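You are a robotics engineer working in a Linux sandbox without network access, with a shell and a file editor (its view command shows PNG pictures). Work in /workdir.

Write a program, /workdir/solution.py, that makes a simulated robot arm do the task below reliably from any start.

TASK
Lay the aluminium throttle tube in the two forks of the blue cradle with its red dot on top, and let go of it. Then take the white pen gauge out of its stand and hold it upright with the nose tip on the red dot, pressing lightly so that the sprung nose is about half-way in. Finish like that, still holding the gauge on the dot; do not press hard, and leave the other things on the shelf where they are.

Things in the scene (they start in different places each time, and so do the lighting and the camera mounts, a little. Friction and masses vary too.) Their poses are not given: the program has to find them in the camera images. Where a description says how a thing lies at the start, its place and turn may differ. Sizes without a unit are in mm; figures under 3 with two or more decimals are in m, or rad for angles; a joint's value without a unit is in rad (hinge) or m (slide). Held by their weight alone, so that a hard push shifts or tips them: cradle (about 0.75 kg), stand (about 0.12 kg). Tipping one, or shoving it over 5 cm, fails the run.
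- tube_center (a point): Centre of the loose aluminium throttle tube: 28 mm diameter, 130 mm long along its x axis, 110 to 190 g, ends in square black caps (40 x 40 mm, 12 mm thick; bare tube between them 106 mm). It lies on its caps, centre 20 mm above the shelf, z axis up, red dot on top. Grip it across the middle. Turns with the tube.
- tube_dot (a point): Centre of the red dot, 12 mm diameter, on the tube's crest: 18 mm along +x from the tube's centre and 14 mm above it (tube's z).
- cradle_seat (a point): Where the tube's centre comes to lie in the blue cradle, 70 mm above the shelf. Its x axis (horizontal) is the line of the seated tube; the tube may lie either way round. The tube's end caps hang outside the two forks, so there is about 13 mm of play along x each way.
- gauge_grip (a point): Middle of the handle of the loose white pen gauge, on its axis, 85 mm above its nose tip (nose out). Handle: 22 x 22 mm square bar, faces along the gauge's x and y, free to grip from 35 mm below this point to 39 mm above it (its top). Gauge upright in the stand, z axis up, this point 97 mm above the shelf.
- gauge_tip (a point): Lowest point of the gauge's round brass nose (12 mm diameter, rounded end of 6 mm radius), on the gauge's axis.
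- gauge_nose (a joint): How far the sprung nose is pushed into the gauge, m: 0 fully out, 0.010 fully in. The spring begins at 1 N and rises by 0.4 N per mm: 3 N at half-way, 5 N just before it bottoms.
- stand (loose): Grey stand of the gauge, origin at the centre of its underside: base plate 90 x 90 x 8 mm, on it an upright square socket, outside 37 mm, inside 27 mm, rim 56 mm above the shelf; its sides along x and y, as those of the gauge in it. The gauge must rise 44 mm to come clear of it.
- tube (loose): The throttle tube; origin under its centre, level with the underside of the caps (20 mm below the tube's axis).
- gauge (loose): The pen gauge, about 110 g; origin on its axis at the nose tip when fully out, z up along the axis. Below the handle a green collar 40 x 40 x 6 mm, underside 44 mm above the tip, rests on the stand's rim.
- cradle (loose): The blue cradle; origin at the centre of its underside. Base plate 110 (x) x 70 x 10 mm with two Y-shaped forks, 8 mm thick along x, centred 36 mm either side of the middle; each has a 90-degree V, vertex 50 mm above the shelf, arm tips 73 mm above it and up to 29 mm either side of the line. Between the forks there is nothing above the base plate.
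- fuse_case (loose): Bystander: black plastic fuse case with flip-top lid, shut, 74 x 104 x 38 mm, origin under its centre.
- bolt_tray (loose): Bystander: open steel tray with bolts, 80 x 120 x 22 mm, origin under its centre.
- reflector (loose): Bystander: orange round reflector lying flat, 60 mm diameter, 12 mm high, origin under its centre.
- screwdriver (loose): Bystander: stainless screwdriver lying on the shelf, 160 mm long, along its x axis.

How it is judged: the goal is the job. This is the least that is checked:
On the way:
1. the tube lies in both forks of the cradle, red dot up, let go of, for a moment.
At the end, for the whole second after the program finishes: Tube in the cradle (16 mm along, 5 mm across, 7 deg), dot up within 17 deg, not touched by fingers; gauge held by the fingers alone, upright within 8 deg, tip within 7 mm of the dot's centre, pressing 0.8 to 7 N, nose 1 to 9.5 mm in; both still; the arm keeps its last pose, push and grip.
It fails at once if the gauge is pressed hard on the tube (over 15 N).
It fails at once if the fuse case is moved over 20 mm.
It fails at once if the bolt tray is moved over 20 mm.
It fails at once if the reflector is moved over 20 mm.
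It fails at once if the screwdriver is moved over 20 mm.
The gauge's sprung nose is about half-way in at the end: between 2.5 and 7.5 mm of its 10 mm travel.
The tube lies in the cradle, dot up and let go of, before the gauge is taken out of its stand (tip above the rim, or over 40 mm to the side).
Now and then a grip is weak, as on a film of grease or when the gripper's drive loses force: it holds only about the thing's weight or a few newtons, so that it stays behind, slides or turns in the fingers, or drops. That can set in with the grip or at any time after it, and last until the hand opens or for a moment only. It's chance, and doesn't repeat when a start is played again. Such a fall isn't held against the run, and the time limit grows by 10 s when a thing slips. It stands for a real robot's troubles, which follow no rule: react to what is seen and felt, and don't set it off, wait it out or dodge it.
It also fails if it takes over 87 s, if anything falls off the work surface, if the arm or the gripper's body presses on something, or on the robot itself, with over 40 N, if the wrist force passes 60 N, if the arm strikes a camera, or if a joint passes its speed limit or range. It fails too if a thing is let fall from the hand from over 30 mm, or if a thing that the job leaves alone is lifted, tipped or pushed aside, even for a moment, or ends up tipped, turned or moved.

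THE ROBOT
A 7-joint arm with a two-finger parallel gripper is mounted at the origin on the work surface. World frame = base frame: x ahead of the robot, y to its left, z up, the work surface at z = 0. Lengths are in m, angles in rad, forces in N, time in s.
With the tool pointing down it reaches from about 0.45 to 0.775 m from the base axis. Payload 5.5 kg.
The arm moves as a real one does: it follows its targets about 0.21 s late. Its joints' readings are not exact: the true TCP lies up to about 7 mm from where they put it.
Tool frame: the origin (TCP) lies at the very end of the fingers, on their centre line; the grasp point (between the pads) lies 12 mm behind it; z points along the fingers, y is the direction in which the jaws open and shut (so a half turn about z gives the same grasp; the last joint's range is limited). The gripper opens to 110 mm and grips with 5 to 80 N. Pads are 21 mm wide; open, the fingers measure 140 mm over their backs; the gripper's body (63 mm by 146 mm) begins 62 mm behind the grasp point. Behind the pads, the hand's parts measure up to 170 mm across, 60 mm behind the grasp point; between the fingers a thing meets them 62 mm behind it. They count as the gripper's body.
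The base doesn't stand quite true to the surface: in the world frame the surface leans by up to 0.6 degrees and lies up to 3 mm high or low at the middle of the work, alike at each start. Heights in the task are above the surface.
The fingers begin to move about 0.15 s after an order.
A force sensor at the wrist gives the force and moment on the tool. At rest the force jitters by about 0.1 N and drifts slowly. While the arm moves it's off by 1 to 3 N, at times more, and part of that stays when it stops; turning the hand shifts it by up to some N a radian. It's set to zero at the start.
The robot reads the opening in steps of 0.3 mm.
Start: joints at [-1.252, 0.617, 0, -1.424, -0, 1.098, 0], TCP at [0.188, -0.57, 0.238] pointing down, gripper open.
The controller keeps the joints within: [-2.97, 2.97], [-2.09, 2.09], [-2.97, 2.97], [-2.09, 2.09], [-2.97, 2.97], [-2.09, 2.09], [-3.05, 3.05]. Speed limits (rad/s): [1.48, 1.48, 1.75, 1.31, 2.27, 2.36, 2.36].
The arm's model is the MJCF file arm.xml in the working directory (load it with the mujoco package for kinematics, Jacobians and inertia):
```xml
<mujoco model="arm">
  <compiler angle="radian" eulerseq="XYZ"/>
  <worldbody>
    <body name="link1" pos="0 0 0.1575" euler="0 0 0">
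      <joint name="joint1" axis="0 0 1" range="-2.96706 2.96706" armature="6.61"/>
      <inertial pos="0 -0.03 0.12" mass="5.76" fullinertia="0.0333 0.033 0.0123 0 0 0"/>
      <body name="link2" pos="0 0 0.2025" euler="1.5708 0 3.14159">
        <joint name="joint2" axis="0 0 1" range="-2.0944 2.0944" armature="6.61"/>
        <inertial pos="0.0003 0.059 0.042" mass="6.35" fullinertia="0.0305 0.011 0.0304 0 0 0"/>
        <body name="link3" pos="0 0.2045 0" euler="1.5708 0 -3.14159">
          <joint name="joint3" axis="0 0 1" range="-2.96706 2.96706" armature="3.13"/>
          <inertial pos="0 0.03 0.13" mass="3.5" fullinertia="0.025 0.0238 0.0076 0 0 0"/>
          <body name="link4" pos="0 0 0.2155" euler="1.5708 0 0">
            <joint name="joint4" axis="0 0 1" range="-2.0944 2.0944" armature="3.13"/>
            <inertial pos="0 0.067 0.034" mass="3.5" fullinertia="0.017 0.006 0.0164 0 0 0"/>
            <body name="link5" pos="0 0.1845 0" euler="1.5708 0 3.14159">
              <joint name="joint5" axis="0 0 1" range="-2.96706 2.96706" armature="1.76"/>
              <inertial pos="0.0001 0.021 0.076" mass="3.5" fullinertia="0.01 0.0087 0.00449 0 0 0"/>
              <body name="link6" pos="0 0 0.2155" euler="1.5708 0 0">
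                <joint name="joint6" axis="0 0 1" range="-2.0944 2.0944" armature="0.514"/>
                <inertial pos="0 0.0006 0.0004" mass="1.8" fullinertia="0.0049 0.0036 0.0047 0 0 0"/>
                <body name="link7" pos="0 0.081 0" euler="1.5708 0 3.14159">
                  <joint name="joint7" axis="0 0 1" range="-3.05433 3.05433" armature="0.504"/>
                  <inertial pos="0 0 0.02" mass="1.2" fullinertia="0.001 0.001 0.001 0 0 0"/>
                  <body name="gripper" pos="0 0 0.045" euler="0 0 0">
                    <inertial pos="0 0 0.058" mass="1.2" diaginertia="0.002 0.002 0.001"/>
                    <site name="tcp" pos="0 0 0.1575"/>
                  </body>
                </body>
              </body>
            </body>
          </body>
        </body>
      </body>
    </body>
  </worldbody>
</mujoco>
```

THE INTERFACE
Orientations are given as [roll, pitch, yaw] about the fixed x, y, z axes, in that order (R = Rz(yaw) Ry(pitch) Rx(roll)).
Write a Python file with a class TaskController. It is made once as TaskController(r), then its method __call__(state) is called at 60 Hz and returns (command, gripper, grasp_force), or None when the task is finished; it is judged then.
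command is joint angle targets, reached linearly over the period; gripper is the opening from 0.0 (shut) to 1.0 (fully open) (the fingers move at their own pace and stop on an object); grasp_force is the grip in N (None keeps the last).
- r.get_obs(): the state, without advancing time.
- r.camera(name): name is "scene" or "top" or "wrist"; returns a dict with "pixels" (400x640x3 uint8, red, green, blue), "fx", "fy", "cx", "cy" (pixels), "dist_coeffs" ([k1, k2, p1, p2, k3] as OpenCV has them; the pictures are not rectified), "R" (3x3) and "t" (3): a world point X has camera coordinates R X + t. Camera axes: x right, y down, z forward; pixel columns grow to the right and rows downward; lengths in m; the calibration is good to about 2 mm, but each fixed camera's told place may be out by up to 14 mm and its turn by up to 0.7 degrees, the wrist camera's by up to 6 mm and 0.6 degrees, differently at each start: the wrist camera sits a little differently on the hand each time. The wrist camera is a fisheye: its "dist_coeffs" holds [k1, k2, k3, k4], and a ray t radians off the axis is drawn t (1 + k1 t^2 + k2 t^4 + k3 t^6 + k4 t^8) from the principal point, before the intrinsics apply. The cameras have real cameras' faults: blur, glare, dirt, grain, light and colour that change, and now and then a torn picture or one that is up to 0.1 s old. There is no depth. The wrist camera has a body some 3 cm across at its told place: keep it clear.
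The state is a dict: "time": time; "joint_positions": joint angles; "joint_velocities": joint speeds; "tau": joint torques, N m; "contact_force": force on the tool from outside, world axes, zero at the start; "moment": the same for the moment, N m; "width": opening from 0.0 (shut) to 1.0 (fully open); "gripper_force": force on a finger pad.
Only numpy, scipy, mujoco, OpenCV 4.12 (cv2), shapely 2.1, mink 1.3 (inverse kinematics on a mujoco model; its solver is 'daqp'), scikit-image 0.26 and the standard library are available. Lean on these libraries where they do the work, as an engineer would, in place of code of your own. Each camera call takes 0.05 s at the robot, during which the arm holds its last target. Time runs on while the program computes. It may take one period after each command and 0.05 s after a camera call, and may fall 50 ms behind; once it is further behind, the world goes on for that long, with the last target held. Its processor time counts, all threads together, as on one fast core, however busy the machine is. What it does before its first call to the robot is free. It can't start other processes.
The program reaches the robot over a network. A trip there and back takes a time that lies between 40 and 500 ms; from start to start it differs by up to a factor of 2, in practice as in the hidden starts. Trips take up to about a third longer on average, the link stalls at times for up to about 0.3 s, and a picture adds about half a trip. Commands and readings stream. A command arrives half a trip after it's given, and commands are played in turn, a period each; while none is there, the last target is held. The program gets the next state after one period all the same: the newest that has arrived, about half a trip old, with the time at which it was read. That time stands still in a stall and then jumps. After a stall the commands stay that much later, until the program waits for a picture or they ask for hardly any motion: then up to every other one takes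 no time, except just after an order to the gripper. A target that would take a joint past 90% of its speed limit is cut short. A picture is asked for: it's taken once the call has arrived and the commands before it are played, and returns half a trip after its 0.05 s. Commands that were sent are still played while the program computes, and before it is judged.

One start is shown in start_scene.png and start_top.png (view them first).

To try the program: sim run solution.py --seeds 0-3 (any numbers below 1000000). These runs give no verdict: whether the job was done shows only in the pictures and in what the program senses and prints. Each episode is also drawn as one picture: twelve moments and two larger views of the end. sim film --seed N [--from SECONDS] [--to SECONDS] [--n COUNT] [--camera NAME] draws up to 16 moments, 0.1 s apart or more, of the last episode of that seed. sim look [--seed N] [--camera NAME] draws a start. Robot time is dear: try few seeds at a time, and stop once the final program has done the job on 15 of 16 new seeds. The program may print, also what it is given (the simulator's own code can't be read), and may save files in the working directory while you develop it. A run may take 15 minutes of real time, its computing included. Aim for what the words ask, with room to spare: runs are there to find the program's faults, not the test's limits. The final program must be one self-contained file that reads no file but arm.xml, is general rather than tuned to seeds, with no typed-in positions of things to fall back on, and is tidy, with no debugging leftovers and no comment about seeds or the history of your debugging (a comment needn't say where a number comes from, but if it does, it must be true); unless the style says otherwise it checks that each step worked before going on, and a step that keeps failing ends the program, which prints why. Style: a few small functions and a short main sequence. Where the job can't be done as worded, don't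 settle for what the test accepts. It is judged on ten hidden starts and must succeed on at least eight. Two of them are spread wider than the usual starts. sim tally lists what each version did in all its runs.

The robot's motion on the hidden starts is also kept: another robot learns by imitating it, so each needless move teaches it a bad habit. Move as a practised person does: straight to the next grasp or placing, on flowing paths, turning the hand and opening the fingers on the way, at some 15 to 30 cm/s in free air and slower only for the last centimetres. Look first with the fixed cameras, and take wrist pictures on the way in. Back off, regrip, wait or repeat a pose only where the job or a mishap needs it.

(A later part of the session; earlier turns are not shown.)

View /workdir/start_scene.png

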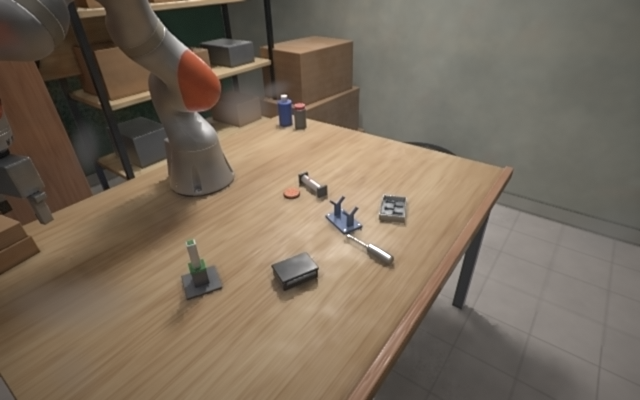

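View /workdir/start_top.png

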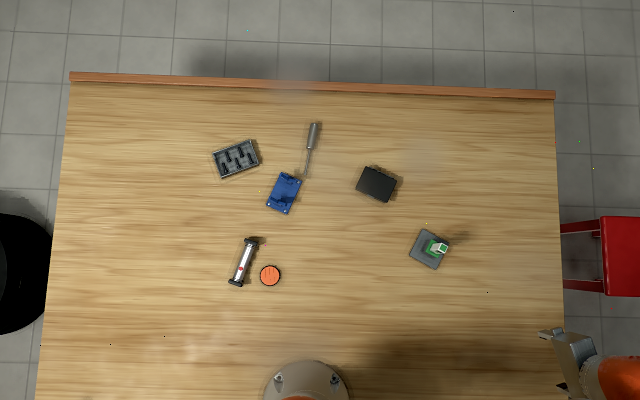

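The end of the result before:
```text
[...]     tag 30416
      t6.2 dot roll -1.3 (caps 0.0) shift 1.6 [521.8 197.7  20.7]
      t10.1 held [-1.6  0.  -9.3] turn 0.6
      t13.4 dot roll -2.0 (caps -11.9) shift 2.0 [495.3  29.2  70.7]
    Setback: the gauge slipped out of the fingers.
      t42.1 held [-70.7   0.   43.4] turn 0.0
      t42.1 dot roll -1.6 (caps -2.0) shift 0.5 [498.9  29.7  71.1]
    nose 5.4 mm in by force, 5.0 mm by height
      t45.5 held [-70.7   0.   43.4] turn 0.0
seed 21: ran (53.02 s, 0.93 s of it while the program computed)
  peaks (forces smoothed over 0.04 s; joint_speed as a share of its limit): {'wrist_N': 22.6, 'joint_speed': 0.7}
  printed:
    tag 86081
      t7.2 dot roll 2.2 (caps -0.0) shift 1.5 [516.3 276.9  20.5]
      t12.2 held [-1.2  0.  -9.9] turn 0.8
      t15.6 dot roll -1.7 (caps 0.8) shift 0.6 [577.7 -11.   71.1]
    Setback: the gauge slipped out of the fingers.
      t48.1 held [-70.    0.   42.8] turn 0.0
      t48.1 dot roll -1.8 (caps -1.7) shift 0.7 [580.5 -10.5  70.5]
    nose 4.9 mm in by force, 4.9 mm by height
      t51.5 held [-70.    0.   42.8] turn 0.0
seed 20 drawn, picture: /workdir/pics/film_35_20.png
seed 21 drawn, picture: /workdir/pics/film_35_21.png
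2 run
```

```bash
cd /workdir; python - <<'E'
import sys; sys.path.insert(0,'dev')
from show import *
from solution import *
ims=[]
for tag in('30416','86081','77783'):
    D=load(tag); f=D['fits'][-1]; v=View(f['shot'],f['T'],f['hand']); v.pixels=f['shot']['pixels']
    tube=[g for g in D['fits'] if 'dot' in g['poses']][-1]['out'][0]['tube']; print([round(g['out'][1],2) for g in D['fits'][-8:]])
    ims.append(overlay(V,v,{'gauge':f['poses']['gauge'],'dot':tube},k=6,half=(55,75)))
montage(ims,3)
E
```

View /workdir/m.png

View /workdir/pics/film_35_20.png

```text
[np.float64(0.54), np.float64(0.55), np.float64(0.51), np.float64(0.61), np.float64(0.65), np.float64(0.51), np.float64(0.51), np.float64(0.5)]
[np.float64(0.35), np.float64(0.18), np.float64(0.31), np.float64(0.57), np.float64(0.6), np.float64(0.36), np.float64(0.11), np.float64(0.17)]
[np.float64(0.56), np.float64(0.55), np.float64(0.55), np.float64(0.73), np.float64(0.76), np.float64(0.59), np.float64(0.59), np.float64(0.57)]
```

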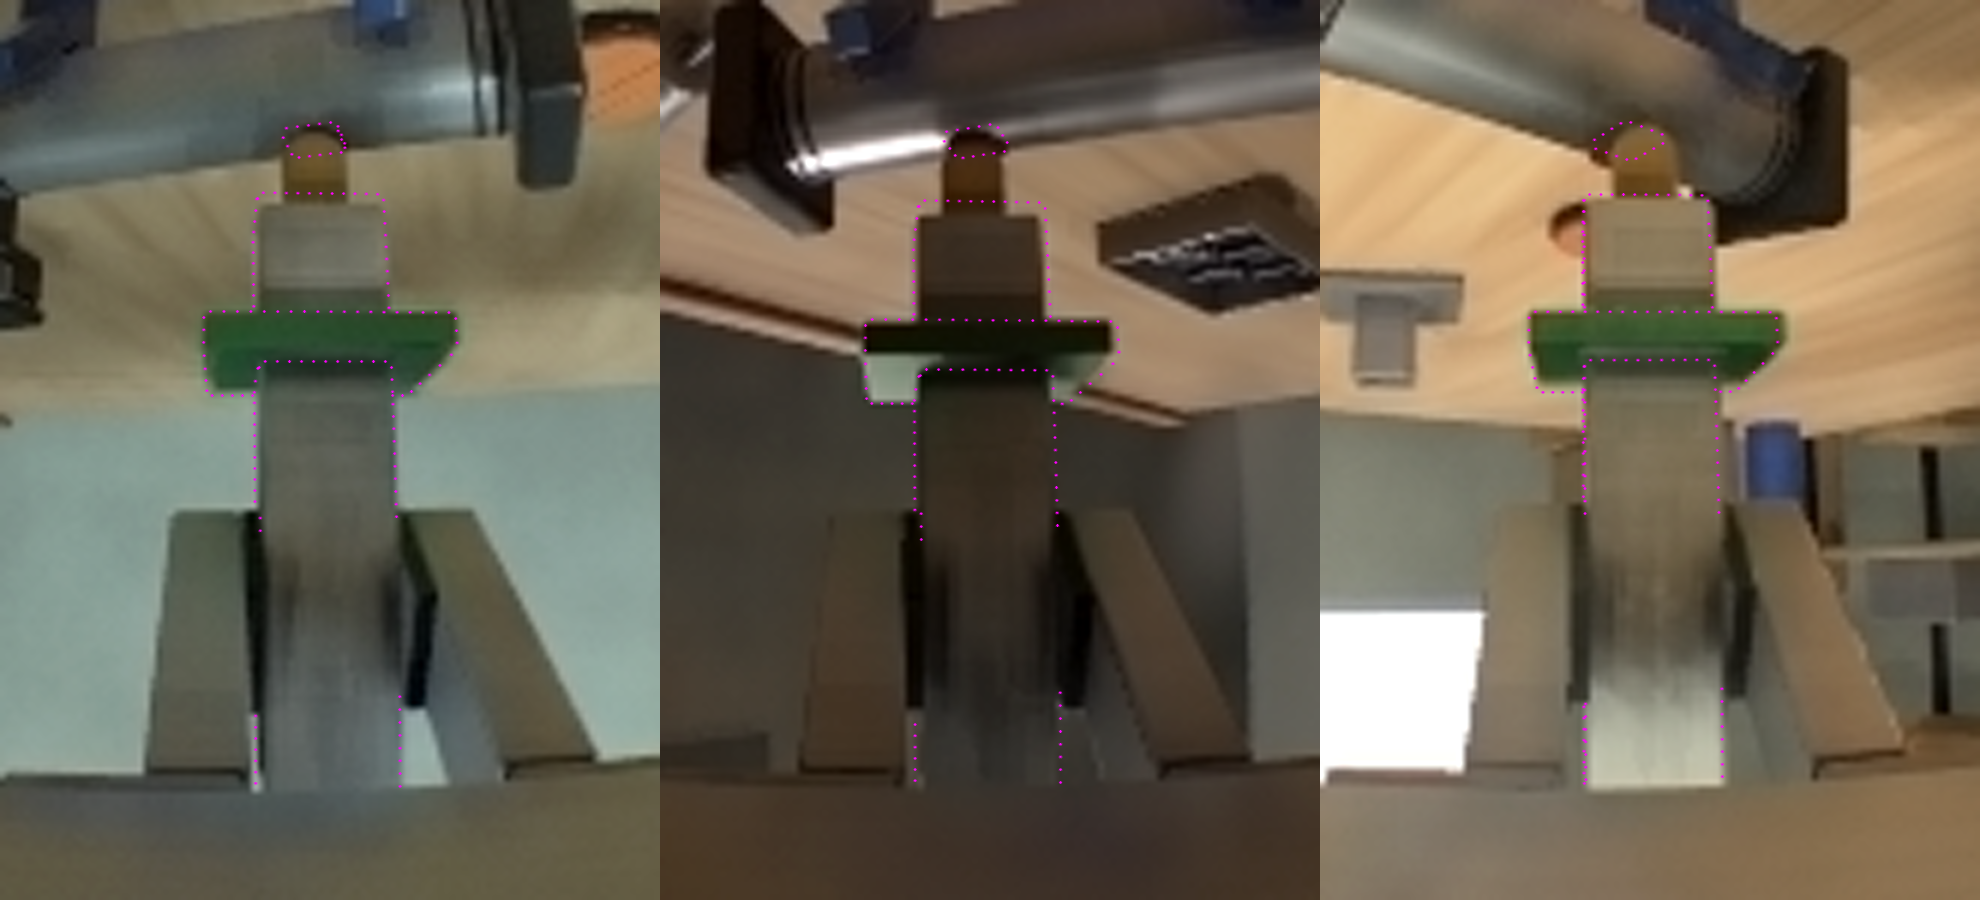

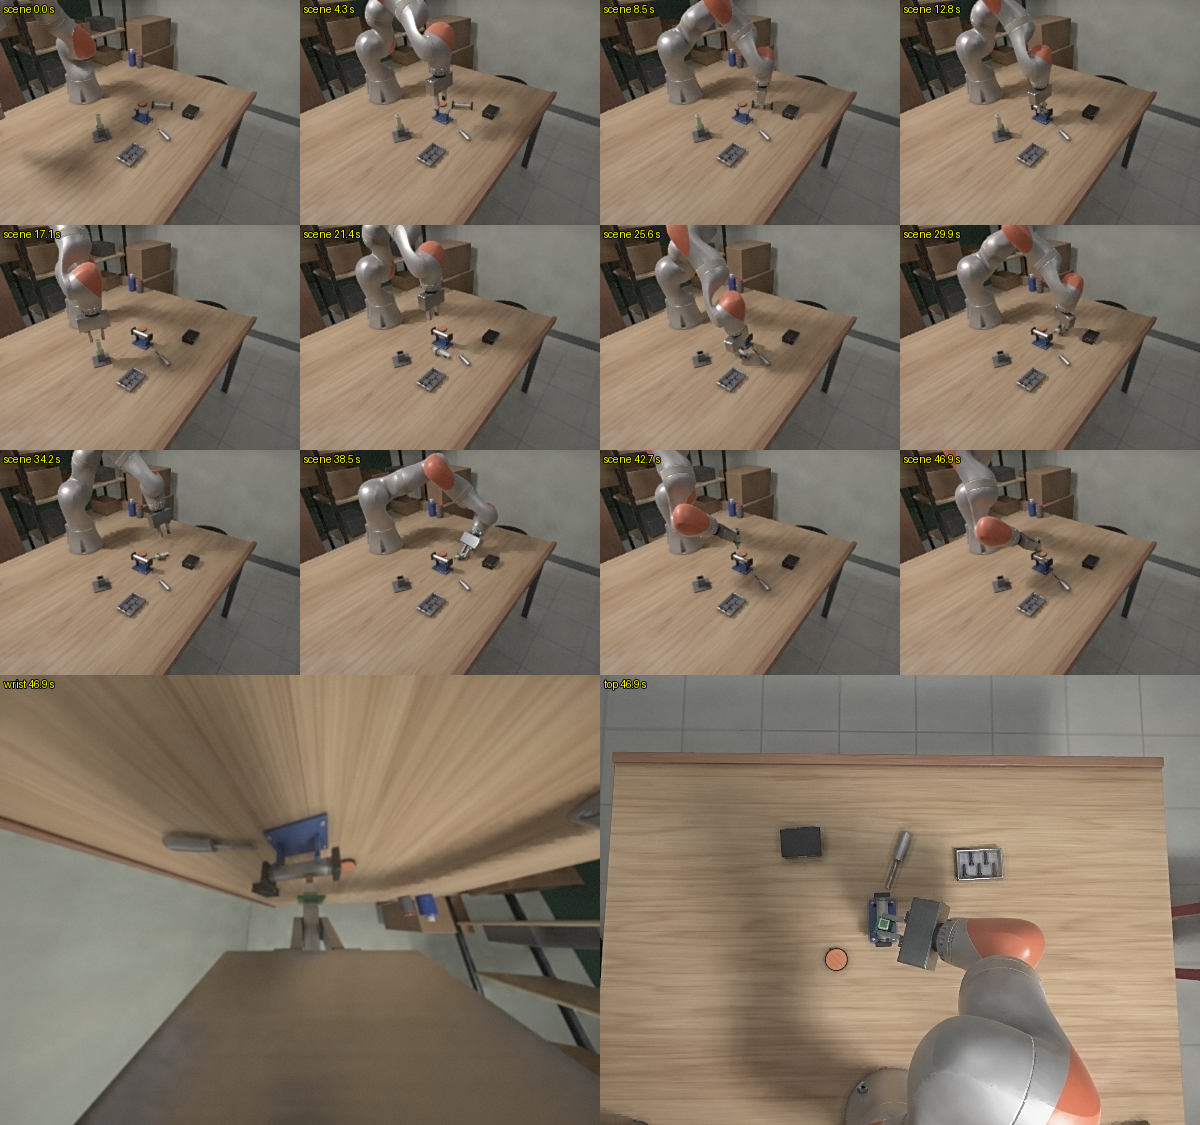

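```bash
cd /workdir; PYTHONPATH=dev python - <<'E'
from ed import Ed
e=Ed()
e.rep('''    def solve(self''','''    def load_from_now(self):
        """A function giving the upward force gained since now; the arm lags, so it is still at rest for the zero."""
        start = len(self.felt) - 1
        return lambda: self.push() - np.mean(self.felt[start:start + 12], axis=0)[1]

    def solve(self''')
e.rep("weight, self.grip = self.push(6), LIGHT","load, self.grip = self.load_from_now(), LIGHT")
e.rep("self.push() > weight + (2.3","load() > (2.3")
e.between("def press(","def over(",'''def press(robot, touch):
    """Lower the gauge until the nose is half-way in; touch is the hand's pose at which the tip should meet the dot."""
    load, start = robot.load_from_now(), len(robot.felt)

    def contact():
        slow = [felt for felt in robot.felt[start:] if felt[0] < touch[2, 3] + 7 * MM]
        return nose_contact(slow, robot.push() - load()) if len(slow) > 10 else (-np.inf, robot.push() - load())

    legs = [(raised(touch, min(20 * MM, (robot.target - touch)[2, 3])), APPROACH), (raised(touch, 6 * MM), 0.7 * NEAR),
            (raised(touch, -14 * MM), CREEP)]
    yield from robot.move(legs, until=lambda: load() > 4.5 or (load() > 1 and robot.target[2, 3] < contact()[0] - HALF_IN))
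    yield from robot.settle(0.3 * MM)
    height, zero = contact()
    for _ in range(3):
        yield from robot.wait(0.25)
        by_force, by_height = (robot.push(15) - zero - PRELOAD) / SPRING, height - robot.hand[2, 3]
        depth = (by_force + by_height) / 2 if abs(by_force - by_height) < 2 * MM else by_force
        if abs(depth - HALF_IN) < 1.2 * MM:
            return depth
        yield from robot.move([(raised(robot.target, np.clip(depth - HALF_IN, -3 * MM, 5 * MM)), CREEP)], blend=0.2)
        yield from robot.settle(0.3 * MM)
    raise Setback("gauge", "does not press as it should")


''')
e.between("def nose_model","def press(",'''def nose_contact(felt, zero):
    """Fit the spring's law to felt heights and forces: the hand's height at first touch, and a better force zero."""
    z, force = np.transpose(felt)
    heights = np.arange(z.min() - MM, z.max() + 8 * MM, 0.1 * MM)[:, None]
    zeros = np.c_[force - np.where(z < heights, PRELOAD + SPRING * (heights - z), 0), np.full((len(heights), 8), zero)]
    best = zeros.var(axis=1).argmin()
    return heights[best, 0], zeros[best].mean()


''')
e.rep('''# ---------------------------------------------------------------- the steps
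''','''# ---------------------------------------------------------------- the steps

PRELOAD, SPRING, HALF_IN = 1, 400, 5 * MM  # the gauge's nose: N, N/m, m

''')
e.rep("    yield from press(robot, gauge @ inv(robot.held))","    depth = yield from press(robot, gauge @ inv(robot.held))")
e.rep('''        raise Setback("gauge", "has come loose in the fingers")
''','''        raise Setback("gauge", "has come loose in the fingers")
    print(f"Done: dot {abs(roll) / DEG:.0f} deg from the top, nose {depth / MM:.1f} mm in.")
''')
e.rep('''def hold_on_dot(robot, world):
''','''def hold_on_dot(robot, world):
    """Carry the gauge over the dot, sight both, press, and check that the gauge has stayed put in the fingers."""
    roll = dot_roll(world["tube"])
''')
e.rep('["cradle"], (20, 20,','["cradle"], (28, 28,'); e.rep('["stand", "gauge"], (20, 20,','["stand", "gauge"], (28, 28,')
e.rep('''    if names == ["cradle"]:''','''    if names == ["cradle"]:''')
e.save()
E
awk 'length>120{print FILENAME": "FNR": "length}' solution.py; wc -l solution.py; sed -n '/--- the arm/,$p' solution.py
python - <<'E'
import sys; sys.path.insert(0,'dev')
from show import *
from collections import defaultdict
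Q=defaultdict(list)
for fn in sorted(glob.glob('data/run_*.log'),key=os.path.getmtime)[-18:]:
    for f in read(fn)['fits']: Q[(f['shot']['name'],'+'.join(f['poses']),tuple(f['doubt'][:2]))].append(round(float(f['out'][1]),2))
for k,v in Q.items(): print(k,sorted(v)[:6],len(v))
E
```

```text
solution.py: 92: 122
solution.py: 230: 122
solution.py: 304: 133
solution.py: 306: 126
solution.py: 375: 125
solution.py: 477: 128
solution.py: 603: 128
solution.py: 676: 127
solution.py: 698: 133
solution.py: 708: 125
solution.py: 733: 127
solution.py: 759: 123
solution.py: 784: 122
854 solution.py
# ---------------------------------------------------------------- the arm

JOINT_STEP = 0.7 * DT * np.array([1.48, 1.48, 1.75, 1.31, 2.27, 2.36, 2.36])
FREE, APPROACH, NEAR, CREEP, TURN_RATE = 0.25, 0.15, 0.05, 0.008, 1.1  # m/s, and rad/s
FULL_OPENING, OPENING, NARROW = 110 * MM, 44 * MM, 36 * MM
FIRM, LIGHT = 40, 9  # N; in a light grip the tube slides before it can press hard on the forks
DOWN = turn(y=np.pi)


def to_polar(T):
    """A hand pose as radius, bearing, height, twist, pitch and roll, in which paths sweep round the base."""
    bearing = np.arctan2(T[1, 3], T[0, 3])
    turns = Rotation.from_matrix((turn(z=-bearing) @ T @ DOWN)[:3, :3]).as_euler("ZYX")
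    return np.r_[norm(T[:2, 3]), bearing, T[2, 3], turns]


def from_polar(c):
    return turn(z=c[1]) @ pose((c[0], 0, c[2]), Rotation.from_euler("ZYX", c[3:]).as_rotvec()) @ DOWN


def within_reach(T):
    """T, drawn along its bearing into the ring that the downward hand can reach."""
    c = to_polar(T)
    return from_polar(np.r_[np.clip(c[0], 0.43, 0.78), c[1:]])


def trajectory(start, legs, blend):
    """Polar poses, one per period, along legs of (pose, speed), with corners and speeds blended over some seconds."""
    corners, times = [to_polar(start)], [0]
    for T, speed in legs:
        corners.append(to_polar(T))
        step = corners[-1] - corners[-2]
        length = norm(step[:3] * (1, (corners[-1][0] + corners[-2][0]) / 2, 1))
        times.append(times[-1] + max(length / speed, norm(step[3:]) / TURN_RATE, DT))
    window, t = np.hanning(blend // DT), np.arange(-blend, times[-1] + blend, DT)
    return np.transpose([np.convolve(np.interp(t, times, c), window / window.sum(), "valid") for c in np.transpose(corners)])


def tcp(configuration):
    return configuration.get_transform_frame_to_world("tcp", "site").as_matrix()


class Robot:
    """Arm, gripper and wrist camera. hand is the sensed pose of the tool, target the commanded one."""

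    def __init__(self, r):
        model = mujoco.MjModel.from_xml_path("arm.xml")
        self.camera = r.camera
        self.sensed, self.command, self.trial = (mink.Configuration(model) for _ in range(3))
        self.reach = mink.FrameTask("tcp", "site", 1.0, 0.5)
        self.elbow = mink.PostureTask(model, cost=[0, 0, 0.02, 0, 0, 0, 0])
        self.elbow.set_target(np.zeros(7))
        self.limits = [mink.ConfigurationLimit(model, min_distance_from_limits=0.02)]
        self.opening, self.grip = FULL_OPENING, FIRM
        self.holding, self.held = None, None  # the name of the thing in the hand, and its pose in the tool frame
        self.felt = []  # height of the hand and upward force on it, per period

    def sense(self, state):
        if not self.felt:
            self.command.update(state["joint_positions"])
        self.sensed.update(state["joint_positions"])
        self.hand, self.width, self.squeeze = tcp(self.sensed), state["width"] * FULL_OPENING, state["gripper_force"]
        self.felt.append((self.hand[2, 3], state["contact_force"][2]))

    @property
    def target(self):
        return tcp(self.command)

    def push(self, periods=3):
        return np.mean(self.felt[-periods:], axis=0)[1]

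    def load_from_now(self):
        """A function giving the upward force gained since now; the arm lags, so it is still at rest for the zero."""
        start = len(self.felt) - 1
        return lambda: self.push() - np.mean(self.felt[start:start + 12], axis=0)[1]

    def solve(self, configuration, T, rounds=2):
        self.reach.set_target(mink.SE3.from_matrix(T))
        for _ in range(rounds):
            step = mink.solve_ik(configuration, [self.reach, self.elbow], 1, "daqp", 1e-5, limits=self.limits)
            configuration.integrate_inplace(step, 1)

    def can_reach(self, T):
        self.trial.update(self.command.q)
        for c in np.linspace(to_polar(self.target), to_polar(T), 10):
            self.solve(self.trial, from_polar(c))
        self.solve(self.trial, T)
        return max(gap(tcp(self.trial), T)) < 2e-3 and abs(self.trial.q[6]) < 2.9

    def choose(self, options):
        """Of some hand poses, the reachable one that takes the least turning."""
        now = to_polar(self.target)
        for T in sorted(options, key=lambda T: norm((to_polar(T) - now)[3:])):
            if self.can_reach(T):
                return T
        raise Failure("the hand cannot get to where it is needed")

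    def tick(self):
        yield
        if self.holding and self.width < WIDTH[self.holding] - 6 * MM:
            name, self.holding = self.holding, None
            raise Setback(name, "slipped out of the fingers")

    def move(self, legs, blend=0.45, until=lambda: False):
        """Follow the legs, slowing where a joint would get too fast. True if until() cut the move short."""
        path, at, rate = trajectory(self.target, legs, blend), 0, 1
        while at < len(path) - 1:
            if until():
                return True
            at, before = min(at + rate, len(path) - 1), self.command.q
            i = min(int(at), len(path) - 2)
            self.solve(self.command, from_polar(path[i] + (at - i) * (path[i + 1] - path[i])))
            rate = min(1, rate / (np.max(np.abs(self.command.q - before) / JOINT_STEP) + 1e-9))
            yield from self.tick()
        return False

    def travel(self, goal, clear):
        """Go to goal in one arc, at the height clear or above. An open hand first backs out along its fingers."""
        start = self.target
        far = norm((goal - start)[:2, 3]) > 40 * MM
        vias = [start @ pose((0, 0, -30 * MM))] if not self.holding and start[2, 3] < goal[2, 3] - 30 * MM else []
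        vias += [raised(T, clear - T[2, 3]) for T in ([start, *vias][-1], goal) if far and T[2, 3] < clear]
        yield from self.move([(T, FREE) for T in (*vias, goal)], blend=0.8 if far else 0.5)

    def wait(self, seconds, until=lambda: False):
        for _ in range(round(seconds / DT)):
            if until():
                return True
            yield from self.tick()
        return False

    def settle(self, within):
        yield from self.wait(2, lambda: gap(self.hand, self.target)[0] < within)

    def grasp(self, name, thing, hand):
        """Come in along the fingers to hand and close on the thing. A grip felt to be weak is made anew."""
        back = min(50 * MM, 0.7 * gap(self.target, hand)[0])
        yield from self.move([(hand @ pose((0, 0, -back)), APPROACH), (hand @ pose((0, 0, -back / 5)), APPROACH), (hand, NEAR)])
        yield from self.settle(4 * MM)
        for _ in range(3):
            self.opening, self.grip = 0, FIRM
            firm = yield from self.wait(1.2, lambda: self.squeeze > 0.7 * FIRM and self.width < WIDTH[name] + 2 * MM)
            if abs(self.width - WIDTH[name]) > 3 * MM:
                break
            if firm:
                self.holding, self.held = name, inv(hand) @ thing
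                return
            yield from self.release()
        raise Setback(name, "was not gripped")

    def set_down(self, goal):
        """Lower the held thing from rest to about goal until its weight is taken, let go, and give its pose."""
        load, self.grip = self.load_from_now(), LIGHT
        height = min(35 * MM if self.holding == "tube" else 55 * MM, (self.target - goal)[2, 3])
        legs = [(raised(goal, height), APPROACH), (raised(goal, 7 * MM), 1.2 * NEAR), (raised(goal, -8 * MM), CREEP)]
        yield from self.move(legs, until=lambda: load() > (2.3 if (self.hand - goal)[2, 3] < 6 * MM else 5))
        thing = self.hand @ self.held
        yield from self.release()
        return thing

    def release(self):
        self.holding, self.opening = None, OPENING
        if not (yield from self.wait(2, lambda: self.width > OPENING - 3 * MM)):
            raise Failure("the fingers do not open")

    def calibrate(self):
        """Find how the wrist camera really sits on the hand, from the hand's outline in its picture."""
        for _ in range(3):
            shot = self.camera("wrist")
            self.told_mount = extrinsics(shot) @ self.hand
            view = View(shot, self.told_mount, {})
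            seen, found = fit(view, hand_shapes(np.eye(4), self.width), {}, pose(view.eye), (8, 8, 8, 0.4, 0.4, 0.4))
            if found > 0.45:
                self.mount = self.told_mount @ seen["palm"]
                return
        raise Failure("the wrist camera does not show the hand")

    def look(self):
        yield from self.settle(2.5 * MM)
        shot = self.camera("wrist")
        hand = inv(extrinsics(shot)) @ self.told_mount
        return View(shot, self.mount @ inv(hand), hand_shapes(hand, self.width))


# ---------------------------------------------------------------- looking for things

ENOUGH = 0.4  # share of a shape's outline that must be found
WORK_AREA = (0.2, 0.88, -0.6, 0.6)
GRIP_DOUBTS = {  # held as gripped, slid, slid and turned
    "tube": [(1.5, 0.3, 2, 3, 0.7, 0.3), (8, 0.3, 14, 3, 0.7, 0.3), (8, 0.3, 14, 3, 30, 0.3)],
    "gauge": [(1.5, 0.3, 2, 0.3, 0.7, 0.3), (1.5, 0.3, 44, 0.3, 0.7, 0.3), (1.5, 0.3, 44, 0.3, 30, 0.3)]}


def home(world, name):
    holder, offset = HOME[name]
    return world[holder] @ offset


def at_home(world, name):
    """Whether the tube lies in both forks, or the gauge stands in its stand."""
    T, axis = inv(home(world, name)) @ world[name], 0 if name == "tube" else 2
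    return (np.abs(T[:3, 3]) < (14 * MM, 6 * MM, 9 * MM)).all() and abs(T[axis, axis]) > np.cos(6 * DEG)


def dot_roll(tube):
    """The turn about the tube's axis that takes the dot from the top to where it is."""
    return np.arctan2(tube[2, 1], tube[2, 2])


def survey(robot):
    """Rough poses of the cradle, the stand with the gauge, and the tube, from the top camera."""
    wanted = [({"cradle": np.eye(4)}, np.pi), ({"stand": np.eye(4), "gauge": HOME["gauge"][1]}, np.pi / 2),
              ({"tube": LYING["tube"]}, np.pi)]
    for _ in range(3):
        shot, world = robot.camera("top"), {}
        view = View(shot, extrinsics(shot), {})
        for poses, period in wanted:
            seen, found = detect(view, poses, world, WORK_AREA, period)
            if found < ENOUGH:
                break
            world.update(seen)
        else:
            return world
    raise Failure(f"the top camera does not show the {next(iter(poses))}")


def in_hand(robot, view):
    """Poses of the held thing, if any. robot.held is corrected if the thing has slid or turned in the fingers."""
    if not robot.holding:
        return {}
    hand, name = view.hand["palm"], robot.holding
    poses = {n: hand @ robot.held for n in (("tube", "dot") if name == "tube" else (name,))}
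    pads = hand @ pose((0, 0, -12 * MM), (0, np.arctan2(-hand[2, 0], -hand[2, 2]), 0))  # its z points down
    best, best_found = poses, 0
    for doubt in GRIP_DOUBTS[name]:
        seen, found = fit(view, poses, {}, pads, doubt)
        if found > max(ENOUGH, best_found + 0.12):
            best, best_found = seen, found
    robot.held = inv(hand) @ best[name]
    return best


def sight(robot, world, names, doubt, others=()):
    """Update the named things from a wrist picture, taking another if they do not show well. Gives the view."""
    for _ in range(3):
        view = yield from robot.look()
        hiding = {**{name: world[name] for name in others}, **in_hand(robot, view)}
        seen, found = fit(view, {name: world[name] for name in names}, hiding, world[names[0]], doubt)
        if found > ENOUGH and "tube" in seen:
            seen["tube"] = dotted(view, seen["tube"], hiding)
        if found > ENOUGH and seen[names[0]] is not None:
            world.update(seen)
            return view
    if names == ["cradle"]:
        raise Failure("the wrist camera does not show the cradle")
    raise Setback(names[-1], "is not seen where it should be")


def dotted(view, tube, others):
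    """The tube's pose made exact by its dot; as it is if the dot is out of sight; None if the dot is missing."""
    marked = with_dot(view, tube, others)
    if marked is None:
        parts = parts_of({**view.hand, **others, "tube": tube})
        return None if in_sight(parts, view.eye, apply(tube, np.add(DOT, 6 * MM * BOX_EDGES[:, 0] * (1, 1, 0)))).all() else tube
    tube = fit(view, {"tube": marked, "dot": marked}, others, marked, (2, 1, 0.7, 4, 0.3, 1))[0]["tube"]
    exact = with_dot(view, tube, others)
    return marked if exact is None else exact


def find_again(robot, world, name, place):
    """Look from above, then from the other side, for a thing that got away: in its holder or lying near place."""
    holder, robot.opening = HOME[name][0], OPENING
    options = spun(within_reach(pose((*place, 0.15 if name == "tube" else 0.19)) @ DOWN), 24)
    for _ in range(2):
        above = robot.choose(options)
        options = [T for T in options if gap(T, above)[1] > 140 * DEG]
        yield from robot.travel(above, 0.17)
        view = yield from robot.look()
        seen, found = fit(view, {holder: world[holder]}, {}, world[holder], (12, 12, 2, 0.3, 0.3, 5))
        world.update(seen if found > 0.7 else {})
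        others = {k: T for k, T in world.items() if k != name}
        doubt = (14, 3, 2, 45, 1, 2) if name == "tube" else (2, 2, 1, 1, 1, 3)
        area = np.repeat(place, 2) + (-0.22, 0.22, -0.22, 0.22)
        seen, found = max(fit(view, {name: home(world, name)}, others, home(world, name), doubt),
                          detect(view, {name: LYING[name]}, others, area, 2 * np.pi), key=lambda result: result[1])
        if found > ENOUGH:
            marked = with_dot(view, seen[name], others) if name == "tube" else seen[name]
            world[name] = seen[name] @ turn(x=np.pi) if marked is None else marked
            return
    raise Failure(f"the {name} is lost")


# ---------------------------------------------------------------- the steps

PRELOAD, SPRING, HALF_IN = 1, 400, 5 * MM  # the gauge's nose: N, N/m, m


def tube_grips(tube):
    """The two hand poses that grip the tube across its middle from above."""
    return spun(raised(upright(tube), -9.5 * MM) @ DOWN, 2)


def pick_tube(robot, world, first):
    robot.opening, rough = OPENING, world["tube"]
    yield from robot.travel(robot.choose([within_reach(raised(T, 80 * MM)) for T in tube_grips(rough)]), 0.16)
    yield from sight(robot, world, ["tube"], (34, 34, 3, 0.5, 0.5, 5) if first else (12, 12, 4, 18, 18, 5), ["cradle"])
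    if first:  # the top camera's error is much the same for all things
        shift = pose((world["tube"] - rough)[:3, 3] * (1, 1, 0.5))
        world.update({name: shift @ world[name] for name in ("cradle", "stand", "gauge")})
    yield from robot.grasp("tube", world["tube"], robot.choose(tube_grips(world["tube"])))


def seat_tube(robot, world, seat):
    """Set the tube down in the forks and see how it lies."""
    tube = yield from robot.set_down(seat)
    world["tube"] = upright(tube, (tube[2, 3] + home(world, "tube")[2, 3]) / 2) @ turn(x=dot_roll(tube))
    yield from sight(robot, world, ["tube"], (3, 2, 1, 18, 0.7, 1.5), ["cradle"])
    if not at_home(world, "tube"):
        raise Setback("tube", "is not in the forks")


def lay_tube(robot, world):
    """Carry the tube to the cradle, which is sighted from beside it, as the tube would hide it from above."""
    above = robot.choose(spun(within_reach(upright(world["cradle"], 0.105) @ DOWN), 2))
    side = apply(inv(above), robot.hand[:3, 3])[1]
    beside = within_reach(above @ pose((0, 100 * MM if side > 0 else -75 * MM, 0)))  # the camera sits off-centre
    past_gauge = LineString([robot.hand[:2, 3], beside[:2, 3]]).distance(Point(world["gauge"][:2, 3])) < 0.13
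    yield from robot.travel(beside, 0.17 if past_gauge else 0.105)
    yield from sight(robot, world, ["cradle"], (28, 28, 3, 0.5, 0.5, 5))
    axis = robot.held[:3, 0] * np.sign(robot.held[0, 0])
    level = pose(robot.held[:3, 3] * (1, 0, 1), (0, -np.arcsin(axis[2]), 0))
    seat = robot.choose([T @ inv(level) for T in spun(upright(home(world, "tube")) @ DOWN, 2)])
    yield from seat_tube(robot, world, seat)


def turn_dot_up(robot, world):
    """While the dot is not up, grip the tube with the hand leaning to the dot's side and lay it back leaning the other way."""
    for tries in itertools.count():
        tube, level = world["tube"], upright(world["tube"])
        if abs(dot_roll(tube)) < 11 * DEG:
            return
        if tries == 4:
            raise Failure("the dot will not come to the top")
        lean = np.clip(dot_roll(tube) / 2, -45 * DEG, 45 * DEG)
        start = robot.choose([level @ turn(x=lean) @ inv(level) @ T for T in tube_grips(tube)])
        end = level @ turn(x=-2 * lean) @ inv(level) @ start
        yield from robot.grasp("tube", tube, start)
        yield from robot.move([(raised(start, 12 * MM), NEAR), (raised(end, 14 * MM), NEAR)])
        yield from robot.settle(2 * MM)
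        yield from seat_tube(robot, world, end)


def pick_standing_gauge(robot, world):
    def grips():
        return spun(upright(world["gauge"] @ pose((0, 0, 73 * MM))) @ DOWN, 4)

    yield from robot.travel(robot.choose([within_reach(raised(T, 80 * MM)) for T in grips()]), 0.155)
    view = yield from sight(robot, world, ["stand", "gauge"], (28, 28, 2, 0.5, 0.5, 5))
    gauge = fit(view, {"gauge": world["gauge"]}, {"stand": world["stand"]}, world["gauge"], (1.5, 1.5, 0.2, 0.3, 0.3, 2))[0]["gauge"]
    world["gauge"] = upright(gauge @ pose((0, 0, 73 * MM))) @ pose((0, 0, -73 * MM))
    yield from robot.grasp("gauge", world["gauge"], robot.choose(grips()))


def lying_grips(robot, world, gauge, leaning):
    """Free and reachable grips of a lying gauge: leaning over its top end, or else from above."""
    others = {name: T for name, T in world.items() if name != "gauge"}
    heading = turn(z=np.arctan2(gauge[1, 2], gauge[0, 2]))
    if leaning:
        grips = [pose(apply(gauge, (0, 0, 82 * MM))) @ heading @ turn(y=lean * DEG) @ turn(x=np.pi) for lean in (38, 30, 22)]
    else:
        grips = [pose(apply(gauge, (0, 0, along * MM))) @ heading @ turn(x=roll * DEG) @ T
                 for roll in (0, 12, -12, 20, -20) for along in (66, 78) for T in spun(DOWN, 2)]
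    return (T for T in grips if not touches(hand_shapes(T, NARROW, "body"), others)
            and robot.can_reach(T) and robot.can_reach(raised(T, 0.1)))


def grip_lying_gauge(robot, world, leaning):
    def grip():
        for T in lying_grips(robot, world, world["gauge"], leaning):
            return T
        raise Failure("the fallen gauge lies where the hand cannot get at it")

    yield from robot.travel(raised(grip() @ pose((0, 0, -60 * MM)), 35 * MM), 0.16)
    robot.opening = NARROW
    yield from sight(robot, world, ["gauge"], (10, 10, 10, 3, 3, 3), ["cradle", "stand", "tube"])
    yield from robot.grasp("gauge", world["gauge"], grip())


def pick_lying_gauge(robot, world, free_place):
    """Only a leaning grip lets the gauge be held upright. If there is no room for that, move it to free_place first."""
    if next(lying_grips(robot, world, world["gauge"], True), None) is None:
        yield from grip_lying_gauge(robot, world, False)
        goals = [T @ LYING["gauge"] for T in spun(upright(free_place, world["stand"][2, 3]), 8)]
        goal = robot.choose([T @ inv(robot.held) for T in goals if next(lying_grips(robot, world, T, True), None) is not None])
        yield from robot.travel(raised(goal, 40 * MM), 0.13)
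        yield from robot.settle(2 * MM)
        world["gauge"] = yield from robot.set_down(goal)
    yield from grip_lying_gauge(robot, world, True)


def nose_contact(felt, zero):
    """Fit the spring's law to felt heights and forces: the hand's height at first touch, and a better force zero."""
    z, force = np.transpose(felt)
    heights = np.arange(z.min() - MM, z.max() + 8 * MM, 0.1 * MM)[:, None]
    zeros = np.c_[force - np.where(z < heights, PRELOAD + SPRING * (heights - z), 0), np.full((len(heights), 8), zero)]
    best = zeros.var(axis=1).argmin()
    return heights[best, 0], zeros[best].mean()


def press(robot, touch):
    """Lower the gauge until the nose is half-way in; touch is the hand's pose at which the tip should meet the dot."""
    load, start = robot.load_from_now(), len(robot.felt)

    def contact():
        slow = [felt for felt in robot.felt[start:] if felt[0] < touch[2, 3] + 7 * MM]
        return nose_contact(slow, robot.push() - load()) if len(slow) > 10 else (-np.inf, robot.push() - load())

    legs = [(raised(touch, min(20 * MM, (robot.target - touch)[2, 3])), APPROACH), (raised(touch, 6 * MM), 0.7 * NEAR),
            (raised(touch, -14 * MM), CREEP)]
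    yield from robot.move(legs, until=lambda: load() > 4.5 or (load() > 1 and robot.target[2, 3] < contact()[0] - HALF_IN))
    yield from robot.settle(0.3 * MM)
    height, zero = contact()
    for _ in range(3):
        yield from robot.wait(0.25)
        by_force, by_height = (robot.push(15) - zero - PRELOAD) / SPRING, height - robot.hand[2, 3]
        depth = (by_force + by_height) / 2 if abs(by_force - by_height) < 2 * MM else by_force
        if abs(depth - HALF_IN) < 1.2 * MM:
            return depth
        yield from robot.move([(raised(robot.target, np.clip(depth - HALF_IN, -3 * MM, 5 * MM)), CREEP)], blend=0.2)
        yield from robot.settle(0.3 * MM)
    raise Setback("gauge", "does not press as it should")


def over(robot, point, ways=24):
    """The hand pose that holds the gauge upright with its tip at the given pose."""
    return robot.choose([T @ inv(robot.held) for T in spun(point, ways)])


def hold_on_dot(robot, world):
    """Carry the gauge over the dot, sight both, press, and check that the gauge has stayed put in the fingers."""
    roll = dot_roll(world["tube"])
    above = over(robot, pose(apply(world["tube"], DOT) + (0, 0, 50 * MM)))
    yield from robot.travel(above, above[2, 3] + 4 * MM)
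    yield from sight(robot, world, ["tube"], (6, 6, 1.5, 3, 0.5, 1.5), ["cradle"])
    if not at_home(world, "tube") or abs(dot_roll(world["tube"])) > 28 * DEG:  # from this far the roll shows only roughly
        raise Setback("tube", "no longer lies as it should")
    if robot.squeeze < FIRM / 2 or apply(inv(robot.held), (0, 0, -12 * MM))[2] > 115 * MM:
        raise Setback("gauge", "is not held well")
    gauge = upright(robot.target @ robot.held)
    gauge[:3, 3] = apply(world["tube"], DOT)
    depth = yield from press(robot, gauge @ inv(robot.held))
    held = robot.held
    in_hand(robot, (yield from robot.look()))
    if gap(held, robot.held)[1] > 5 * DEG or robot.squeeze < FIRM / 2:
        raise Setback("gauge", "has come loose in the fingers")
    print(f"Done: dot {abs(roll) / DEG:.0f} deg from the top, nose {depth / MM:.1f} mm in.")


def put_gauge_back(robot, world):
    """Stand the gauge in its stand again, to be gripped anew."""
    world["gauge"] = upright(home(world, "gauge"))
    above = over(robot, raised(world["gauge"], 0.11), 4)
    yield from robot.travel(above, above[2, 3])
    in_hand(robot, (yield from robot.look()))
    yield from robot.set_down(over(robot, world["gauge"], 4))


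def recover(robot, world, name, place):
    """Empty the hand and learn where the thing is that the setback was about."""
    had_gauge = robot.holding == "gauge"
    if had_gauge:
        yield from put_gauge_back(robot, world)
    if name == "tube" or not had_gauge:
        yield from find_again(robot, world, name, place)


def job(robot):
    world, trouble = survey(robot), None
    free_place = world["tube"]
    robot.calibrate()
    for _ in range(6):
        try:
            if trouble:
                yield from recover(robot, world, *trouble)
            if not at_home(world, "tube"):
                yield from pick_tube(robot, world, first=not trouble)
                yield from lay_tube(robot, world)
            yield from turn_dot_up(robot, world)
            if at_home(world, "gauge"):
                yield from pick_standing_gauge(robot, world)
            else:
                yield from pick_lying_gauge(robot, world, free_place)
            yield from hold_on_dot(robot, world)
            return
        except Setback as setback:
            print(f"Setback: {setback}.")
            trouble = setback.name, robot.hand[:2, 3]
    raise Failure("too many setbacks")


class TaskController:
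    def __init__(self, r):
        self.robot = Robot(r)
        self.steps = job(self.robot)

    def __call__(self, state):
        self.robot.sense(state)
        try:
            next(self.steps)
        except StopIteration:
            return None
        except Failure as error:
            print(f"Giving up: {error}.")
            return None
        return self.robot.command.q, self.robot.opening / FULL_OPENING, self.robot.grip
('top', 'cradle', (20, 20)) [1.0, 1.0, 1.0, 1.0, 1.0, 1.0] 18
('top', 'stand+gauge', (20, 20)) [0.92, 0.94, 0.94, 0.94, 0.94, 0.96] 18
('top', 'tube', (20, 20)) [0.71, 0.75, 0.76, 0.78, 0.78, 0.78] 18
('wrist', 'palm+left+right', (8, 8)) [0.63, 0.64, 0.65, 0.65, 0.65, 0.66] 18
('wrist', 'tube', (34, 34)) [0.62, 0.73, 0.73, 0.78, 0.79, 0.79] 18
('wrist', 'tube+dot', (2, 1)) [0.53, 0.57, 0.58, 0.6, 0.65, 0.68] 59
('wrist', 'cradle', (12, 12)) [0.8, 0.97] 2
('wrist', 'tube', (14, 3)) [0.24, 0.32] 2
('wrist', 'tube', (20, 20)) [0.84, 0.94] 2
('wrist', 'tube', (12, 12)) [0.84, 0.87] 2
('wrist', 'tube+dot', (1.5, 0.3)) [0.51, 0.6, 0.63, 0.65, 0.65, 0.65] 18
('wrist', 'tube+dot', (8, 0.3)) [0.47, 0.59, 0.61, 0.61, 0.62, 0.62] 36
('wrist', 'cradle', (20, 20)) [0.79, 0.85, 0.85, 0.87, 0.88, 0.89] 18
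('wrist', 'tube', (3, 2)) [0.52, 0.55, 0.58, 0.61, 0.63, 0.64] 22
('wrist', 'stand+gauge', (20, 20)) [0.83, 0.87, 0.9, 0.91, 0.92, 0.93] 21
('wrist', 'gauge', (1.5, 1.5)) [0.65, 0.78, 0.85, 0.86, 0.86, 0.86] 21
('wrist', 'gauge', (1.5, 0.3)) [0.11, 0.17, 0.18, 0.31, 0.34, 0.35] 99
('wrist', 'tube', (6, 6)) [0.57, 0.61, 0.62, 0.63, 0.65, 0.68] 17
('wrist', 'stand', (12, 12)) [0.9, 0.98, 0.98, 0.98, 0.99, 0.99] 8
('wrist', 'gauge', (2, 2)) [0.03, 0.05, 0.06, 0.08, 0.11, 0.13] 8
('wrist', 'gauge', (20, 20)) [0.45, 0.48, 0.65, 0.76, 0.76, 0.84] 8
('wrist', 'gauge', (10, 10)) [0.73, 0.91, 0.91, 0.94, 0.97] 5
```

```bash
cd /workdir; PYTHONPATH=dev python - <<'E'
from ed import Ed
e=Ed()
e.rep("# As they show in pictures, where dark things look a little smaller. The tube's origin is its centre.","# Sizes as they show in the pictures, a little off the nominal ones. The tube's origin is its centre.")
e.rep("    return [box((x, 0, 28), (7, 11, 36), BLUE)] + [box((x, s * 11.5, 55.85), (7, 39.5, 7), BLUE, s * 45) for s in (-1, 1)]",
"    arms = [box((x, side * 11.5, 55.85), (7, 39.5, 7), BLUE, side * 45) for side in (-1, 1)]\n    return [box((x, 0, 28), (7, 11, 36), BLUE), *arms]")
e.rep("    keep = in_sight(parts, view.eye, points) & ((0 <= sides) & (sides < len(own))).any(axis=0) & (norm(step, axis=1) > 27)",
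"    ours = ((0 <= sides) & (sides < len(own))).any(axis=0)\n    keep = ours & in_sight(parts, view.eye, points) & (norm(step, axis=1) > 27)")
e.between("    if view.hand or others:","    yaws, scores",'''    if view.hand or others:
        free = in_sight(parts_of({**view.hand, **others}), view.eye, ground.reshape(-1, 3) * (1, 1, 0.2))
        plan[~free.reshape(plan.shape[:2])] = 0
    cells = np.mgrid[-half:half + 1, -half:half + 1, 0:1].reshape(3, -1).T * cell
    top = colours_of(parts)[cast(parts, np.array([0, 0, 3]), cells)[0]]
    top = contrast(top.reshape(2 * half + 1, -1, 3), np.array(WOOD))
''')
e.rep('''    return np.transpose([np.convolve(np.interp(t, times, c), window / window.sum(), "valid") for c in np.transpose(corners)])''',
'''    window /= window.sum()
    return np.transpose([np.convolve(np.interp(t, times, c), window, "valid") for c in np.transpose(corners)])''')
e.rep("T, rounds=2):","T):"); e.rep("in range(rounds)","in range(2)")
e.rep('''too fast. True if until() cut the move short."""''','''too fast, to their end or until() holds."""''')
e.rep('''        while at < len(path) - 1:
            if until():
                return True
''','''        while at < len(path) - 1 and not until():
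''')
e.rep('''            yield from self.tick()
        return False

    def travel''','''            yield from self.tick()

    def travel''')
e.rep('''        yield from self.move([(hand @ pose((0, 0, -back)), APPROACH), (hand @ pose((0, 0, -back / 5)), APPROACH), (hand, NEAR)])''',
'''        yield from self.move([(hand @ pose((0, 0, -d)), APPROACH) for d in (back, back / 5)] + [(hand, NEAR)])''')
e.rep("if found > 0.45:","if found > ENOUGH:")
e.rep("ENOUGH = 0.4  # share of a shape's outline that must be found\n","")
e.rep('''- vision

''','''- vision

ENOUGH = 0.4  # share of a shape's outline that must be found


''')
e.rep('''        parts = parts_of({**view.hand, **others, "tube": tube})
        return None if in_sight(parts, view.eye, apply(tube, np.add(DOT, 6 * MM * BOX_EDGES[:, 0] * (1, 1, 0)))).all() else tube''',
'''        rim = apply(tube, DOT + 6 * MM * np.array([(1, 0, 0), (-1, 0, 0), (0, 1, 0), (0, -1, 0)]))
        return None if in_sight(parts_of({**view.hand, **others, "tube": tube}), view.eye, rim).all() else tube''')
e.rep('''"""While the dot is not up, grip the tube with the hand leaning to the dot's side and lay it back leaning the other way."""''','''"""Until the dot is up, grip the tube with the hand leaning to the dot's side and lean it over to the other."""''')
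e.between('''def pick_standing_gauge''','def lying_grips','''def pick_standing_gauge(robot, world):
    handle = pose((0, 0, 73 * MM))  # where the fingertips go, for the pads to meet the handle's middle
    rough = spun(upright(world["gauge"] @ handle) @ DOWN, 4)
    yield from robot.travel(robot.choose([within_reach(raised(T, 80 * MM)) for T in rough]), 0.155)
    view = yield from sight(robot, world, ["stand", "gauge"], (28, 28, 2, 0.5, 0.5, 5))
    play = (1.5, 1.5, 0.2, 0.3, 0.3, 2)
    seen, _ = fit(view, {"gauge": world["gauge"]}, {"stand": world["stand"]}, world["gauge"], play)
    grip = upright(seen["gauge"] @ handle)
    yield from robot.grasp("gauge", grip @ inv(handle), robot.choose(spun(grip @ DOWN, 4)))


''')
e.between("def lying_grips","def nose_contact",'''def lying_grip(robot, world, gauge, leaning):
    """A free and reachable grip of a lying gauge, leaning over its top end or else from above; None if none is."""
    others = {name: T for name, T in world.items() if name != "gauge"}
    heading = turn(z=np.arctan2(gauge[1, 2], gauge[0, 2]))
    if leaning:
        options = [(82, turn(y=lean * DEG) @ turn(x=np.pi)) for lean in (38, 30, 22)]
    else:
        options = [(along, turn(x=roll * DEG) @ T)
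                   for roll in (0, 12, -12, 20, -20) for along in (66, 78) for T in spun(DOWN, 2)]
    for along, attitude in options:
        T = pose(apply(gauge, (0, 0, along * MM))) @ heading @ attitude
        if not touches(hand_shapes(T, NARROW, "body"), others) and all(map(robot.can_reach, (T, raised(T, 0.1)))):
            return T
    return None


def grip_lying_gauge(robot, world, leaning):
    def grip():
        T = lying_grip(robot, world, world["gauge"], leaning)
        if T is None:
            raise Failure("the fallen gauge lies where the hand cannot get at it")
        return T

    yield from robot.travel(raised(grip() @ pose((0, 0, -60 * MM)), 35 * MM), 0.16)
    robot.opening = NARROW
    yield from sight(robot, world, ["gauge"], (10, 10, 10, 3, 3, 3), ["cradle", "stand", "tube"])
    yield from robot.grasp("gauge", world["gauge"], grip())


def pick_lying_gauge(robot, world, free_place):
    """Only a leaning grip lets the gauge be held upright. If there is no room for that, move it to free_place first."""
    if lying_grip(robot, world, world["gauge"], True) is None:
        yield from grip_lying_gauge(robot, world, False)
        goals = [T @ LYING["gauge"] for T in spun(upright(free_place, world["stand"][2, 3]), 8)]
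        goal = robot.choose([T @ inv(robot.held) for T in goals if lying_grip(robot, world, T, True) is not None])
        yield from robot.travel(raised(goal, 40 * MM), 0.13)
        yield from robot.settle(2 * MM)
        world["gauge"] = yield from robot.set_down(goal)
    yield from grip_lying_gauge(robot, world, True)


''')
e.rep('''    legs = [(raised(touch, min(20 * MM, (robot.target - touch)[2, 3])), APPROACH), (raised(touch, 6 * MM), 0.7 * NEAR),
            (raised(touch, -14 * MM), CREEP)]
    yield from robot.move(legs, until=lambda: load() > 4.5 or (load() > 1 and robot.target[2, 3] < contact()[0] - HALF_IN))
''','''    def deep_enough():
        return load() > 4.5 or (load() > PRELOAD and robot.target[2, 3] < contact()[0] - HALF_IN)

    legs = [(raised(touch, min(20 * MM, (robot.target - touch)[2, 3])), APPROACH), (raised(touch, 6 * MM), 0.7 * NEAR),
            (raised(touch, -14 * MM), CREEP)]
    yield from robot.move(legs, until=deep_enough)
''')
e.between('''    if not at_home(world, "tube") or abs(dot_roll''','''    print(f"Done''','''    if not at_home(world, "tube") or abs(dot_roll(world["tube"])) > 28 * DEG:  # this far view shows roll only roughly
        raise Setback("tube", "no longer lies as it should")
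    if apply(inv(robot.held), (0, 0, -12 * MM))[2] > 122 * MM:
        raise Setback("gauge", "has slid to the end of its handle")
    gauge = upright(robot.target @ robot.held)
    gauge[:3, 3] = apply(world["tube"], DOT)
    depth = yield from press(robot, gauge @ inv(robot.held))
    held, force = robot.held, robot.push(15)
    in_hand(robot, (yield from robot.look()))
    yield from robot.wait(0.15)
    if gap(held, robot.held)[1] > 5 * DEG or robot.push(8) < force - 0.5:
        raise Setback("gauge", "has come loose in the fingers")
''')
e.save()
E
awk 'length>120{print FILENAME": "FNR": "length}' solution.py; sim run solution.py --seeds 100-103
```

```text
seed 100: ran (26.4 s, 0.21 s of it while the program computed)
  peaks (forces smoothed over 0.04 s; joint_speed as a share of its limit): {'wrist_N': 16.25, 'joint_speed': 0.29}
  printed:
    Done: dot 5 deg from the top, nose 4.8 mm in.
seed 101: ran (25.72 s, 0.27 s of it while the program computed)
  peaks (forces smoothed over 0.04 s; joint_speed as a share of its limit): {'wrist_N': 18.32, 'joint_speed': 0.51}
  printed:
    Done: dot 1 deg from the top, nose 4.8 mm in.
seed 102: ran (25.02 s, 0.49 s of it while the program computed)
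  peaks (forces smoothed over 0.04 s; joint_speed as a share of its limit): {'wrist_N': 17.49, 'joint_speed': 0.46}
  printed:
    Done: dot 3 deg from the top, nose 4.9 mm in.
seed 103: ran (28.53 s, 0.29 s of it while the program computed)
  peaks (forces smoothed over 0.04 s; joint_speed as a share of its limit): {'wrist_N': 16.93, 'joint_speed': 0.48}
  printed:
    Done: dot 7 deg from the top, nose 4.9 mm in.
seed 100 drawn, picture: /workdir/pics/film_39_100.png
seed 101 drawn, picture: /workdir/pics/film_39_101.png
seed 102 drawn, picture: /workdir/pics/film_39_102.png
seed 103 drawn, picture: /workdir/pics/film_39_103.png
4 run
```

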